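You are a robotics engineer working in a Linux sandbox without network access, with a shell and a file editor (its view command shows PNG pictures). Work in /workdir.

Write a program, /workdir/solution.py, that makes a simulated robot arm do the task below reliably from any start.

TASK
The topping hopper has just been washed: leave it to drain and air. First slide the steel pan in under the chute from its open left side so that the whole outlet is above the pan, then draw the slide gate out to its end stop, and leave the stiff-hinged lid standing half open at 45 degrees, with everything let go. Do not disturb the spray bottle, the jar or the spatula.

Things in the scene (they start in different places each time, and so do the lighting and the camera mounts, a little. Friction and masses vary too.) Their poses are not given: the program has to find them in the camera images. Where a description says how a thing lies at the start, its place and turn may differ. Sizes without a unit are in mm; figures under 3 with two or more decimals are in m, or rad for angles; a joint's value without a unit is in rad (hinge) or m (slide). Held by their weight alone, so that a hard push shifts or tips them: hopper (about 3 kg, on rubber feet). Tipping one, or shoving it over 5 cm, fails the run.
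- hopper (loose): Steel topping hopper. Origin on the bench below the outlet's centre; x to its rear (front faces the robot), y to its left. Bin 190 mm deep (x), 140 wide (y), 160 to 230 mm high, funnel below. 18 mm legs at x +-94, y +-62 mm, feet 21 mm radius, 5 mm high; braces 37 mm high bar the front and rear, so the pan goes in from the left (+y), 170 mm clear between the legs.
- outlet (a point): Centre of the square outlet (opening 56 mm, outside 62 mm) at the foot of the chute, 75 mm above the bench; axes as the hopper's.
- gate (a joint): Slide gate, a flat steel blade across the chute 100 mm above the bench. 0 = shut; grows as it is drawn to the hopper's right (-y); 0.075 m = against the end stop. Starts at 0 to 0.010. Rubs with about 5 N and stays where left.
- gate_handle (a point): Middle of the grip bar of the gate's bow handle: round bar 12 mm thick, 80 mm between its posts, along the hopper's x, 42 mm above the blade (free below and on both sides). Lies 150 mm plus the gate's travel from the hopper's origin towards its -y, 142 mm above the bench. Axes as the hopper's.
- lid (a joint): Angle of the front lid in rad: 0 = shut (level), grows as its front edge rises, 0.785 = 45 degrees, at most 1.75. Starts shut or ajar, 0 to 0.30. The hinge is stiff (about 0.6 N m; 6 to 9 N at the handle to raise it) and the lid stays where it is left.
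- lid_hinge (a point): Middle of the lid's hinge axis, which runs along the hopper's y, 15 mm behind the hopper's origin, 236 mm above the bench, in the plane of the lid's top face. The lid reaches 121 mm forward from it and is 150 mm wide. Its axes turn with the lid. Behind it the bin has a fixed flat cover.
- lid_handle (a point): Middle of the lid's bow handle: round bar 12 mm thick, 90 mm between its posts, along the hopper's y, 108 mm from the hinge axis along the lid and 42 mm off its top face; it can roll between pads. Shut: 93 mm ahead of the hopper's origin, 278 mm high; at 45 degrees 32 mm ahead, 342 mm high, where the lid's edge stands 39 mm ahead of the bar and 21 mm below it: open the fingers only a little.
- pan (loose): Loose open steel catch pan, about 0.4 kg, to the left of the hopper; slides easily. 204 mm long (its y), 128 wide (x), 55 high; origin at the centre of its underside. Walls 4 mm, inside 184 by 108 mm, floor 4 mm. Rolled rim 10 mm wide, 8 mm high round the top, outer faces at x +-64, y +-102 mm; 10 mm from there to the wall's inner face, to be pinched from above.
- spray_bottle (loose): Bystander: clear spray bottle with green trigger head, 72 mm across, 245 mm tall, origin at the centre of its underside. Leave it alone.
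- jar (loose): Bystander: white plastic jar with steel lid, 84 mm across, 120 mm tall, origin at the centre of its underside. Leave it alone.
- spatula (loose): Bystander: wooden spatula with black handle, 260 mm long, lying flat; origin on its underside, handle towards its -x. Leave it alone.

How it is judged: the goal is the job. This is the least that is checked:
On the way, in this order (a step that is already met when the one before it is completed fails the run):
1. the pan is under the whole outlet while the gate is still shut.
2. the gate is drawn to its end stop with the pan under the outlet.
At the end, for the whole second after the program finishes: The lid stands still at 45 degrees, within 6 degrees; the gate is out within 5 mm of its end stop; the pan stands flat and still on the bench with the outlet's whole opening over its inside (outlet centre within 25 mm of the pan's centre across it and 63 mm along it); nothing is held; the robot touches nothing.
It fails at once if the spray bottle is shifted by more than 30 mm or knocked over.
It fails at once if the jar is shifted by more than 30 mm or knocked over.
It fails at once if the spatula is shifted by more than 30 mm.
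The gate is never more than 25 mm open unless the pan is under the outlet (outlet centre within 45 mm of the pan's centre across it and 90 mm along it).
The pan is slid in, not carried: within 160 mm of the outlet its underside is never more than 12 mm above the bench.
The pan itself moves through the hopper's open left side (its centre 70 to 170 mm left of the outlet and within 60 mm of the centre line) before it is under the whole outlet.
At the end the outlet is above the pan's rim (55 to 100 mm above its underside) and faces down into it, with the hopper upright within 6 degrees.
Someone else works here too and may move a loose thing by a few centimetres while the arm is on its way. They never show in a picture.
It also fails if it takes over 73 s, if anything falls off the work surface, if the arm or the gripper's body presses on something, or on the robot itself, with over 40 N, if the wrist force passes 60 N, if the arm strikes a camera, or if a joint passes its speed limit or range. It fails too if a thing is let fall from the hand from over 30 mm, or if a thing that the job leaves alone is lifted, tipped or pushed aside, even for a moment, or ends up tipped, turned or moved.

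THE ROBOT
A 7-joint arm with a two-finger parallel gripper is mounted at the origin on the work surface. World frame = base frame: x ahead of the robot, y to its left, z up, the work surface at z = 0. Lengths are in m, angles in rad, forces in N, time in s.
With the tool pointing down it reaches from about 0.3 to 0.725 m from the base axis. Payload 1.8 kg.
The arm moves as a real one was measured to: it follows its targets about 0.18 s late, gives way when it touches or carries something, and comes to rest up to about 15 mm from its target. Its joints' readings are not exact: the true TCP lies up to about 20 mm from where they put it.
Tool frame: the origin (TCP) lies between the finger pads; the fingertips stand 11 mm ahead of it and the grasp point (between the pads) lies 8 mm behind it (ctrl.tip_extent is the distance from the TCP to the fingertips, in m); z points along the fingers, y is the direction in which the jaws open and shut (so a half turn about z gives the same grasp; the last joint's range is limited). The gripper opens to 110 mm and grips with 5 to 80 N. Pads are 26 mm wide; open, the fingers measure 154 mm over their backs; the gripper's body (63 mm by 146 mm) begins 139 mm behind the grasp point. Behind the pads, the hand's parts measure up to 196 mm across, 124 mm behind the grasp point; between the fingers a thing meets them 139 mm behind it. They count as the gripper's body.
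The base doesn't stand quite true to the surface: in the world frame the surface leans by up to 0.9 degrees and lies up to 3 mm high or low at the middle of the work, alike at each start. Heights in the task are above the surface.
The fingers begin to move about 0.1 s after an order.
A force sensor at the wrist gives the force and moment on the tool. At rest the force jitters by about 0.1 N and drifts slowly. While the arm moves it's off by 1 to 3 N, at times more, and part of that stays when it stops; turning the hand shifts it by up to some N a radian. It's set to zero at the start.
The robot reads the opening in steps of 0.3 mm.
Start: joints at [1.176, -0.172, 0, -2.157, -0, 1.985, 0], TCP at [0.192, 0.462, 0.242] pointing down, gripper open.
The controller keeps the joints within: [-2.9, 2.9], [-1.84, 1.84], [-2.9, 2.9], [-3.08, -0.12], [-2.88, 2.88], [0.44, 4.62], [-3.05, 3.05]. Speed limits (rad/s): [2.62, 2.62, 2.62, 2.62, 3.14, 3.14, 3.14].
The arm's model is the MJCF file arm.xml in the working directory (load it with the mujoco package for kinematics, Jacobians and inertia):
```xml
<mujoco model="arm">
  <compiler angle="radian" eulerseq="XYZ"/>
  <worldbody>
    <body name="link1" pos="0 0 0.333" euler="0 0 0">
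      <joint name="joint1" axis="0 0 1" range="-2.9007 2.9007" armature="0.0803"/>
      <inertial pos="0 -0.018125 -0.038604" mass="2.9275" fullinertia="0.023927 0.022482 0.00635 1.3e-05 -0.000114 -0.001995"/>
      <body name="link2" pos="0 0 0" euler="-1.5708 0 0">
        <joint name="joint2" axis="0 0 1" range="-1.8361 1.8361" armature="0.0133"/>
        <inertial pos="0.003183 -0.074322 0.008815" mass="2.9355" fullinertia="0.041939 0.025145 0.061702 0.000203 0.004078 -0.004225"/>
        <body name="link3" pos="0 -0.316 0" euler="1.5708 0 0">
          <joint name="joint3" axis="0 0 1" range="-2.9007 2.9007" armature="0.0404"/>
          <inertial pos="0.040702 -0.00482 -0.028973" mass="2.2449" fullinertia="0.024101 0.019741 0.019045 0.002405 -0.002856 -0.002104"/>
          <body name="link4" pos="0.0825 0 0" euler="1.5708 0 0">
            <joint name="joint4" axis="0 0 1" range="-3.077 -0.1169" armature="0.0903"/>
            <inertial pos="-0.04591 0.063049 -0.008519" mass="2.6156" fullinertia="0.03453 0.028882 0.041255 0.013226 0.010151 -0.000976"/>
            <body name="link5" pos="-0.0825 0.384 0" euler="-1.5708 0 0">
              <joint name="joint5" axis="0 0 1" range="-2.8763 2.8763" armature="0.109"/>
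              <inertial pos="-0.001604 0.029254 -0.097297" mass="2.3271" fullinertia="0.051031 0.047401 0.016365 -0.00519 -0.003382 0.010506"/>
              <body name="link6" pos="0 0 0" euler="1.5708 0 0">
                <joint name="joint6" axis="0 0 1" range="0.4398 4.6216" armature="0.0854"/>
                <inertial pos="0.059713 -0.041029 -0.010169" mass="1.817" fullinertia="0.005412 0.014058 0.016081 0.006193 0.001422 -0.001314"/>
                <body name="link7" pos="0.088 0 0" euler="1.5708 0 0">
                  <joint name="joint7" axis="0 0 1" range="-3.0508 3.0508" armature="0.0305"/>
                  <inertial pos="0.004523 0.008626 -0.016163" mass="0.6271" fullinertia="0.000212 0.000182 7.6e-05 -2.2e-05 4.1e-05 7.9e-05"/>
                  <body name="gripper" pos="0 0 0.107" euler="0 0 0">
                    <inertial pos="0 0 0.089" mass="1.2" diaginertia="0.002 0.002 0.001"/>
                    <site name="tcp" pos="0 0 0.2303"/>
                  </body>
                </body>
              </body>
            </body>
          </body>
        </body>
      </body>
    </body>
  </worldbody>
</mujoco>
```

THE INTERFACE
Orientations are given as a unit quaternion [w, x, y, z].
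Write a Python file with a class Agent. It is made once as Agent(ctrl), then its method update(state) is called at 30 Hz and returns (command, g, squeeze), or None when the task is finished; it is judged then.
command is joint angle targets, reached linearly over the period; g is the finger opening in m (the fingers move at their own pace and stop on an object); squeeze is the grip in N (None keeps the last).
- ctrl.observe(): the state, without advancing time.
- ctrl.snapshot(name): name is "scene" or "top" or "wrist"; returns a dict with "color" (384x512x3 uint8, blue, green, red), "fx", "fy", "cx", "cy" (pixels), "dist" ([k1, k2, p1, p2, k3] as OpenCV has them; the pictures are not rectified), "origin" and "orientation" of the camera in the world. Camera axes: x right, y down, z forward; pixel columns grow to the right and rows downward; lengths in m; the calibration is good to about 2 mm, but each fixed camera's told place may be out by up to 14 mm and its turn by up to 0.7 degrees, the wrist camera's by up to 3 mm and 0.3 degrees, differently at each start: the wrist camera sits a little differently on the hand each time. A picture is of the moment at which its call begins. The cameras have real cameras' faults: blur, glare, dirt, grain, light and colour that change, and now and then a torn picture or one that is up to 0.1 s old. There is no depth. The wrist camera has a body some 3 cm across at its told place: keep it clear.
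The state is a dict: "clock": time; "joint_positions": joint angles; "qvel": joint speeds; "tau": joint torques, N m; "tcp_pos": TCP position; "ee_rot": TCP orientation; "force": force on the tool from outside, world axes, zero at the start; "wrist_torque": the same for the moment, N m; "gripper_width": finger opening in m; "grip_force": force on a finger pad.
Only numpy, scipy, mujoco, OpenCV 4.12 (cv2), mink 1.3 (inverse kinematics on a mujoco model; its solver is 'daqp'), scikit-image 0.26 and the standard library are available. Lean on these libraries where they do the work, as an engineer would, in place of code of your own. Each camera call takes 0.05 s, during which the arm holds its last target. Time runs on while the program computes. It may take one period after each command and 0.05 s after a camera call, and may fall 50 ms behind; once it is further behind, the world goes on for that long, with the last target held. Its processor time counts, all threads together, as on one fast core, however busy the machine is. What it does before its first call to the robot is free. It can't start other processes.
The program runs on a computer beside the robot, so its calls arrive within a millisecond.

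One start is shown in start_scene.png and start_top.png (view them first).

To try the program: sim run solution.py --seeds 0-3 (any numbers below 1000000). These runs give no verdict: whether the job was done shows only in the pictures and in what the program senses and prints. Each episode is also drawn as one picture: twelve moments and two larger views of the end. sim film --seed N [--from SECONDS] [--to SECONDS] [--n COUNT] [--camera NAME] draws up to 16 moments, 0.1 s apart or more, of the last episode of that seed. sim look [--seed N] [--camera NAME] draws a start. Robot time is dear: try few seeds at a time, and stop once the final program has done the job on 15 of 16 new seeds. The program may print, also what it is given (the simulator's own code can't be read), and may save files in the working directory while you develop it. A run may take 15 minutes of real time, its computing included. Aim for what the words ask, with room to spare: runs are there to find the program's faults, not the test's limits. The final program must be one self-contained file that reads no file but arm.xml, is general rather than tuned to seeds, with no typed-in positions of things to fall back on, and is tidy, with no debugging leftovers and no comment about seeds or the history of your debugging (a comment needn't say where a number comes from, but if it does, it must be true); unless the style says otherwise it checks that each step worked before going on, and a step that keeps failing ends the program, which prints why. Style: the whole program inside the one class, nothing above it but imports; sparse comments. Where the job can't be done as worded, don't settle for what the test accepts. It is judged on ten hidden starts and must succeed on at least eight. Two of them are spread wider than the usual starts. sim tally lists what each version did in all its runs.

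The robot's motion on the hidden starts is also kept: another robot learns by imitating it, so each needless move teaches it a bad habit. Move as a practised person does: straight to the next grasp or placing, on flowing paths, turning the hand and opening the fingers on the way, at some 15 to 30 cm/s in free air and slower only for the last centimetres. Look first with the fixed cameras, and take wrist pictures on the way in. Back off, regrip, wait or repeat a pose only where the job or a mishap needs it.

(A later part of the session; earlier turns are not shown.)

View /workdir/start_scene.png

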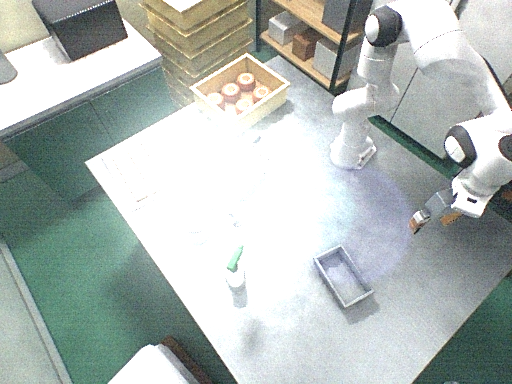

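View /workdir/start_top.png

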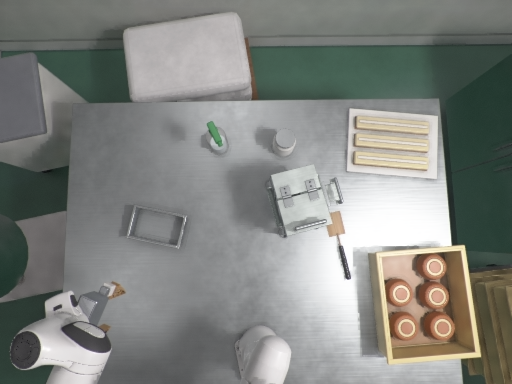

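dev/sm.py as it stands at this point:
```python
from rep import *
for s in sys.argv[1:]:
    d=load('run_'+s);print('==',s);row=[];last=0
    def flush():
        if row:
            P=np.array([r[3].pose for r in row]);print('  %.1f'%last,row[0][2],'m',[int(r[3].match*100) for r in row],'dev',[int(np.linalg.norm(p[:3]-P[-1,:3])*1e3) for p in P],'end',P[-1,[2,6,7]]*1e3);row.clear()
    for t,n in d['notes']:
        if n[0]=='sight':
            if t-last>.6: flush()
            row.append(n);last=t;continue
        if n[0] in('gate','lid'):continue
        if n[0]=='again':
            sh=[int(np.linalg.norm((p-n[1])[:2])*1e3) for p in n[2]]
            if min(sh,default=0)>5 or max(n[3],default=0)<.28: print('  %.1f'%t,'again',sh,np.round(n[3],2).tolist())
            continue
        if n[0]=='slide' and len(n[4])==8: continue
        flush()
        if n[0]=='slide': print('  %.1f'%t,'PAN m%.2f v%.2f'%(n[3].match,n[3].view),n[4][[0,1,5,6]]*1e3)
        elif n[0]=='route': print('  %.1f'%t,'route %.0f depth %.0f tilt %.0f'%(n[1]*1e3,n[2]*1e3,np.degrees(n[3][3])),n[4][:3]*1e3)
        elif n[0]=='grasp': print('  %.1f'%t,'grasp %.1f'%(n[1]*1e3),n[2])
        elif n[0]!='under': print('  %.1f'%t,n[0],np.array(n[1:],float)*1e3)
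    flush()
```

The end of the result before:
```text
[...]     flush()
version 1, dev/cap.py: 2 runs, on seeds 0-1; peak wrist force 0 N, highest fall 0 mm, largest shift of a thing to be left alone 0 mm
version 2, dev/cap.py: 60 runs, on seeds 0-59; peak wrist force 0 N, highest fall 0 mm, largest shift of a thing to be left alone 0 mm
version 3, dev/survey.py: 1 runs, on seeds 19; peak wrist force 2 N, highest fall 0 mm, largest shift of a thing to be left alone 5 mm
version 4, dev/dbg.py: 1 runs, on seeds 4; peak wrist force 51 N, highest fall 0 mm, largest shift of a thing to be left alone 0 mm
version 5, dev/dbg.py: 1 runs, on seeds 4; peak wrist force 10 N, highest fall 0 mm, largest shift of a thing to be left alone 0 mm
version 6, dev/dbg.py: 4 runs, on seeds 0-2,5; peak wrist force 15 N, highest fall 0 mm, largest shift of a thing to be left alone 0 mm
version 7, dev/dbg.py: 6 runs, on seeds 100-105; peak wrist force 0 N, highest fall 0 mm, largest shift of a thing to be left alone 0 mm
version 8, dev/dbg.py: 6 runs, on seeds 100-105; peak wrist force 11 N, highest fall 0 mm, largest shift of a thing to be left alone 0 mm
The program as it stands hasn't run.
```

View /workdir/pics/film_81_100.png

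```bash
cd /workdir/dev && export OMP_NUM_THREADS=1; cat mk.py; cat ren.py; python sm.py 100 101 102 103 104 105
```

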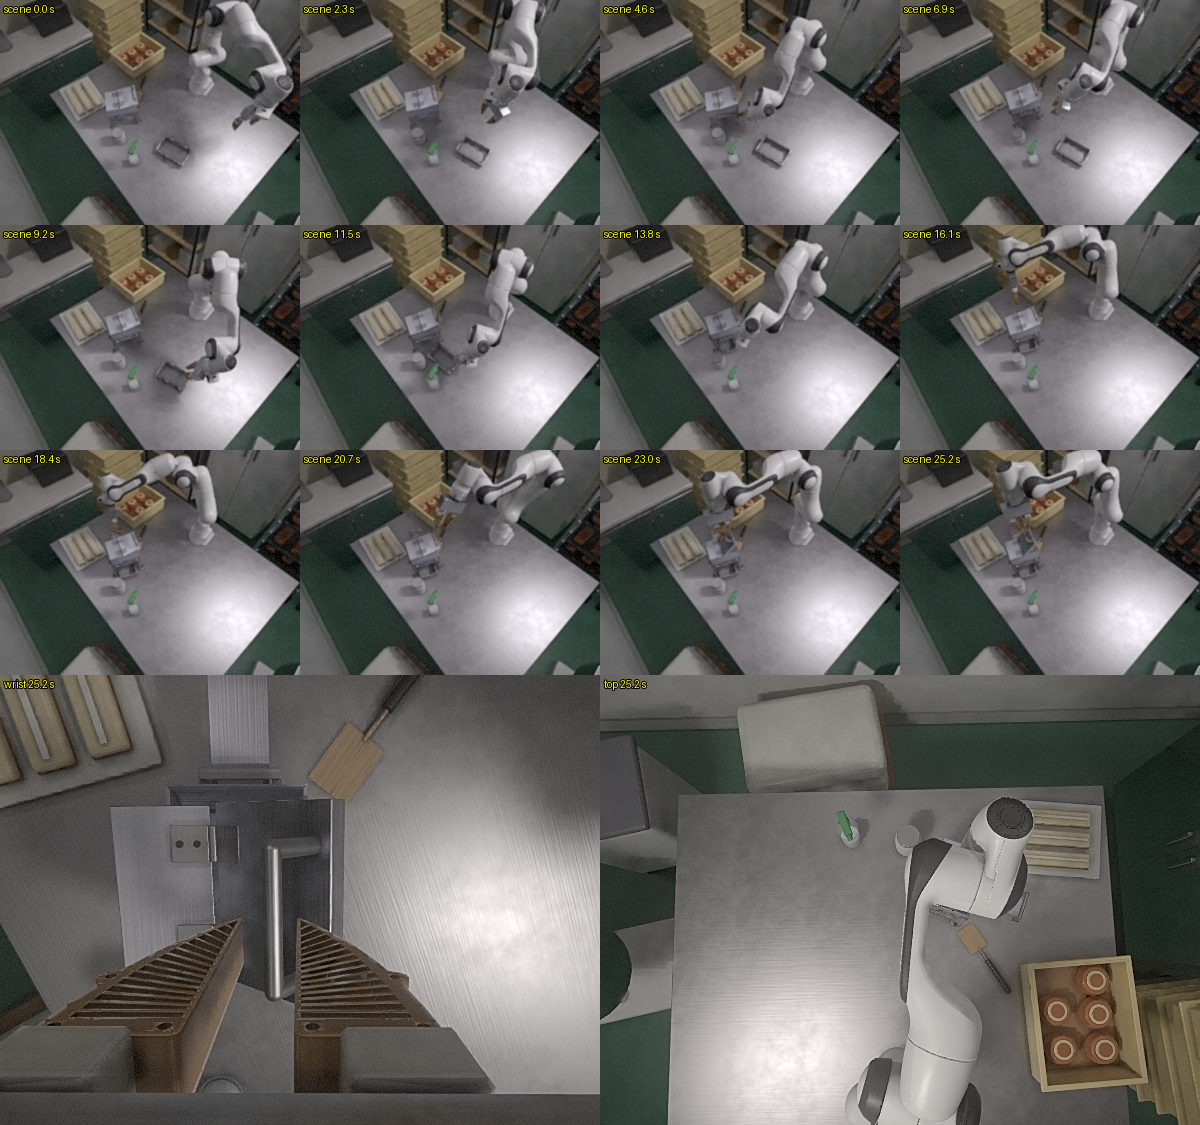

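```text
# builds dev/dbg.py: the solution plus logging
s=open('/workdir/solution.py').read().replace('class Agent:','class Base:')
s+='''

import pickle,time,os,copy
np.set_printoptions(precision=4,suppress=True,linewidth=200)
class Agent(Base):
    def __init__(s,c):
        super().__init__(c); s.log=[]; s.notes=[]; s.raws=[]
    def update(s,st):
        t=time.process_time(); r=super().update(st)
        if r is None or st['clock']>71:
            fin={n:s.ctrl.snapshot(n) for n in('top','scene','wrist')}
            f=f'/workdir/data/tmp_{time.time_ns()}_{os.getpid()}.pkl'
            pickle.dump(dict(log=s.log,notes=s.notes,fin=fin),open(f,'wb'));print('FILE',f);return None
        s.log.append(dict(st=st,cmd=r[0],target=s.target.copy(),hand=s.hand(),give=s.give.copy(),open=r[1],cpu=time.process_time()-t,now=s.state['clock'],q=s.history[-1][1]))
        return r
    def note(s,*a):
        a=[SimpleNamespace(**{k:v for k,v in vars(x).items() if k not in('gradient','strength','layers')}) if isinstance(x,SimpleNamespace) else x for x in a]
        s.notes.append((s.state['clock'],copy.deepcopy(a)))
'''
open('/workdir/dev/dbg.py','w').write(s)
import sys,re,os
seed=None
for l in sys.stdin:
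    m=re.match(r'seed (\d+)',l)
    if m: seed=m.group(1)
    m=re.search(r'FILE (\S+)',l)
    if m: os.rename(m.group(1),f'/workdir/data/{sys.argv[1]}_{seed}.pkl')
    else: print(l,end='')
== 100
  3.9 hopper m [27, 29, 31, 32, 29] dev [5, 2, 1, 0, 0] end [ -0.6 200.    2. ]
  4.5 grasp 21.4 [10.2  3.8 -3.3]
  9.2 pan m [38, 41, 34, 45, 39] dev [4, 2, 2, 0, 0] end [2.2 0.  0. ]
  9.9 grasp 7.7 [-1.2 -0.2  1.6]
  9.9 route 5 depth 26 tilt -24 [4.1 6.3 2.2]
  16.3 hopper m [33, 31, 33, 33, 33] dev [2, 2, 0, 0, 0] end [ -0.4 200.    3. ]
  16.9 PAN m0.31 v0.34 [  4.9  22.3  -7.3 403.5]
  17.0 grasp 8.7 [ 1.5  1.2 -2.7]
  18.4 gate end [  74.4   72.  1000. ]
  20.8 hopper m [34, 35, 26, 28, 33] dev [1, 1, 4, 2, 0] end [ -0.4 199.9  75. ]
  21.6 grasp 8.7 [ 5.1 -0.2 -2.1]
  22.9 felt [790.3]
  22.9 hopper m [33] dev [0] end [ -0.  790.7  75. ]
  22.9 felt [774.6]
  23.8 hopper m [35] dev [0] end [ -0.2 795.5  75. ]
== 101
  3.0 again [7, 7] [0.35, 0.36]
  2.3 pan m [41, 48, 39, 46, 42] dev [3, 3, 3, 1, 0] end [2.8 0.  0. ]
  3.1 grasp 7.7 [-1.1  0.3  2. ]
  3.1 route 9 depth 26 tilt -22 [-9.1  1.8  2.8]
  10.1 hopper m [29, 30, 34, 34, 32] dev [4, 2, 1, 0, 0] end [ -0.4 330.    4. ]
  10.7 PAN m0.31 v0.37 [ -3.9  26.8   4.7 301.8]
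  10.8 grasp 8.7 [1.1 0.1 1. ]
  12.2 gate end [  73.9   71.  1000. ]
  14.8 hopper m [31, 31, 31, 26, 32, 35] dev [1, 1, 0, 3, 3, 0] end [  0.5 309.6  75.1]
  15.5 grasp 8.7 [ 0.  -1.7 -2.3]
  16.7 felt [769.9]
  16.7 hopper m [36] dev [0] end [ -0.2 751.6  75.1]
  16.7 felt [744.8]
  17.6 hopper m [39] dev [0] end [ -0.4 763.9  75.1]
== 102
  2.2 pan m [28, 36, 33, 27, 31] dev [4, 0, 0, 1, 0] end [-2.  0.  0.]
  3.0 grasp 7.7 [-1.1  0.6  2.4]
  3.0 route 10 depth 26 tilt -24 [-3.8 -6.1 -2. ]
  4.2 again [25] [0.36]
  4.4 again [26, 35] [0.34, 0.25]
  4.4 route 4 depth 26 tilt -24 [ 2.1 -2.  -2. ]
  9.1 hopper m [34, 27, 32, 28, 27] dev [1, 1, 0, 0, 0] end [ -1. 290.   6.]
  9.7 PAN m0.31 v0.31 [  4.9  16.6   2.5 320.9]
  9.8 grasp 8.7 [-1.2 -0.3  4.5]
  11.3 gate end [  73.1   69.  1000. ]
  13.6 hopper m [32, 32, 31, 31, 31] dev [1, 6, 1, 0, 0] end [ -1.6 300.1  75. ]
  14.4 grasp 8.7 [-0.1  1.4  1.5]
  15.5 felt [767.]
  15.6 hopper m [36] dev [0] end [ -0.6 810.6  75. ]
  15.6 felt [777.8]
  16.5 hopper m [36] dev [0] end [ -1.8 789.2  75. ]
== 103
  2.6 pan m [39, 40, 46, 44, 41] dev [2, 1, 1, 0, 0] end [-0.7  0.   0. ]
  3.3 grasp 7.7 [-1.1 -0.6  3.6]
  3.3 route 10 depth 26 tilt -24 [ 3.7 -6.5 -0.7]
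  4.3 again [16] [0.32]
  4.5 again [22, 8] [0.41, 0.27]
  4.5 route 8 depth 26 tilt -24 [ -5.3 -16.1  -0.7]
  9.4 hopper m [28, 28, 35, 33, 32] dev [4, 1, 0, 0, 0] end [ -0.4 260.    5. ]
  10.0 PAN m0.33 v0.29 [ -7.9  19.7 -39.7 293.8]
  10.1 grasp 8.7 [0.9 0.3 2.2]
  11.4 gate end [  71.4   70.  1000. ]
  13.8 hopper m [31, 34, 34, 31, 32] dev [1, 0, 0, 1, 0] end [  0.3 239.7  75. ]
  14.5 grasp 8.7 [-0.9 -0.9  2. ]
  15.7 felt [764.4]
  15.8 hopper m [31] dev [0] end [  0.1 736.6  75. ]
  15.8 felt [727.9]
  16.3 felt [774.4]
  16.3 hopper m [32] dev [0] end [ -0.  773.1  75. ]
  16.3 felt [773.8]
  17.2 hopper m [35] dev [0] end [ -0.8 773.5  75. ]
== 104
  3.4 hopper m [18, 29, 29, 32, 30] dev [75, 3, 1, 0, 0] end [ -0.1 190.    9. ]
  4.0 grasp 21.4 [ 7.   4.4 -2.1]
  8.1 pan m [36, 38, 40, 48, 44] dev [4, 3, 2, 1, 0] end [2. 0. 0.]
  8.8 grasp 7.7 [-0.3 -0.2  1.3]
  8.8 route 6 depth 26 tilt -24 [ 0.8 -5.1  2. ]
  15.2 hopper m [30, 31, 31, 33, 33] dev [3, 2, 0, 1, 0] end [ -0.2 190.   10. ]
  15.7 PAN m0.31 v0.31 [ -2.9  27.    1.4 349.7]
  15.8 grasp 8.7 [-0.6 -0.3 -2.1]
  17.1 gate end [  68.   65. 1000.]
  19.6 hopper m [38, 37, 32, 34, 38] dev [1, 1, 1, 0, 0] end [  0.1 190.2  75. ]
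  20.3 grasp 8.7 [-4.   1.2  5.6]
  21.6 felt [823.6]
  21.7 hopper m [36] dev [0] end [ -0.1 824.8  75. ]
  21.7 felt [814.6]
  22.6 hopper m [35] dev [0] end [  0.  831.1  75. ]
== 105
  2.4 pan m [43, 42, 49, 48, 33] dev [0, 0, 1, 1, 0] end [-1.3  0.   0. ]
  3.1 grasp 7.7 [-1.1 -1.   1.3]
  3.1 route 10 depth 26 tilt -24 [-1.4 -4.5 -1.3]
  4.1 again [29] [0.35]
  4.3 again [20, 19] [0.24, 0.38]
  4.3 route 8 depth 26 tilt -24 [-4.  -7.5 -1.3]
  8.6 hopper m [34, 32, 35, 36, 33] dev [2, 2, 1, 0, 0] end [  0.3 190.    3. ]
  9.2 PAN m0.36 v0.32 [  4.9  19.   75.4 340.7]
  9.3 grasp 8.7 [-2.5 -0.9  1.4]
  10.6 gate end [  71.5   72.  1000. ]
  13.0 hopper m [35, 40, 39, 40, 41] dev [1, 0, 0, 0, 0] end [ -0.6 189.9  75. ]
  13.7 grasp 8.7 [0.6 0.  1.1]
  15.0 felt [786.8]
  15.0 hopper m [39] dev [0] end [  0.2 756.1  75. ]
  15.0 felt [782.5]
  15.9 hopper m [43] dev [0] end [  0.6 753.7  75. ]
```

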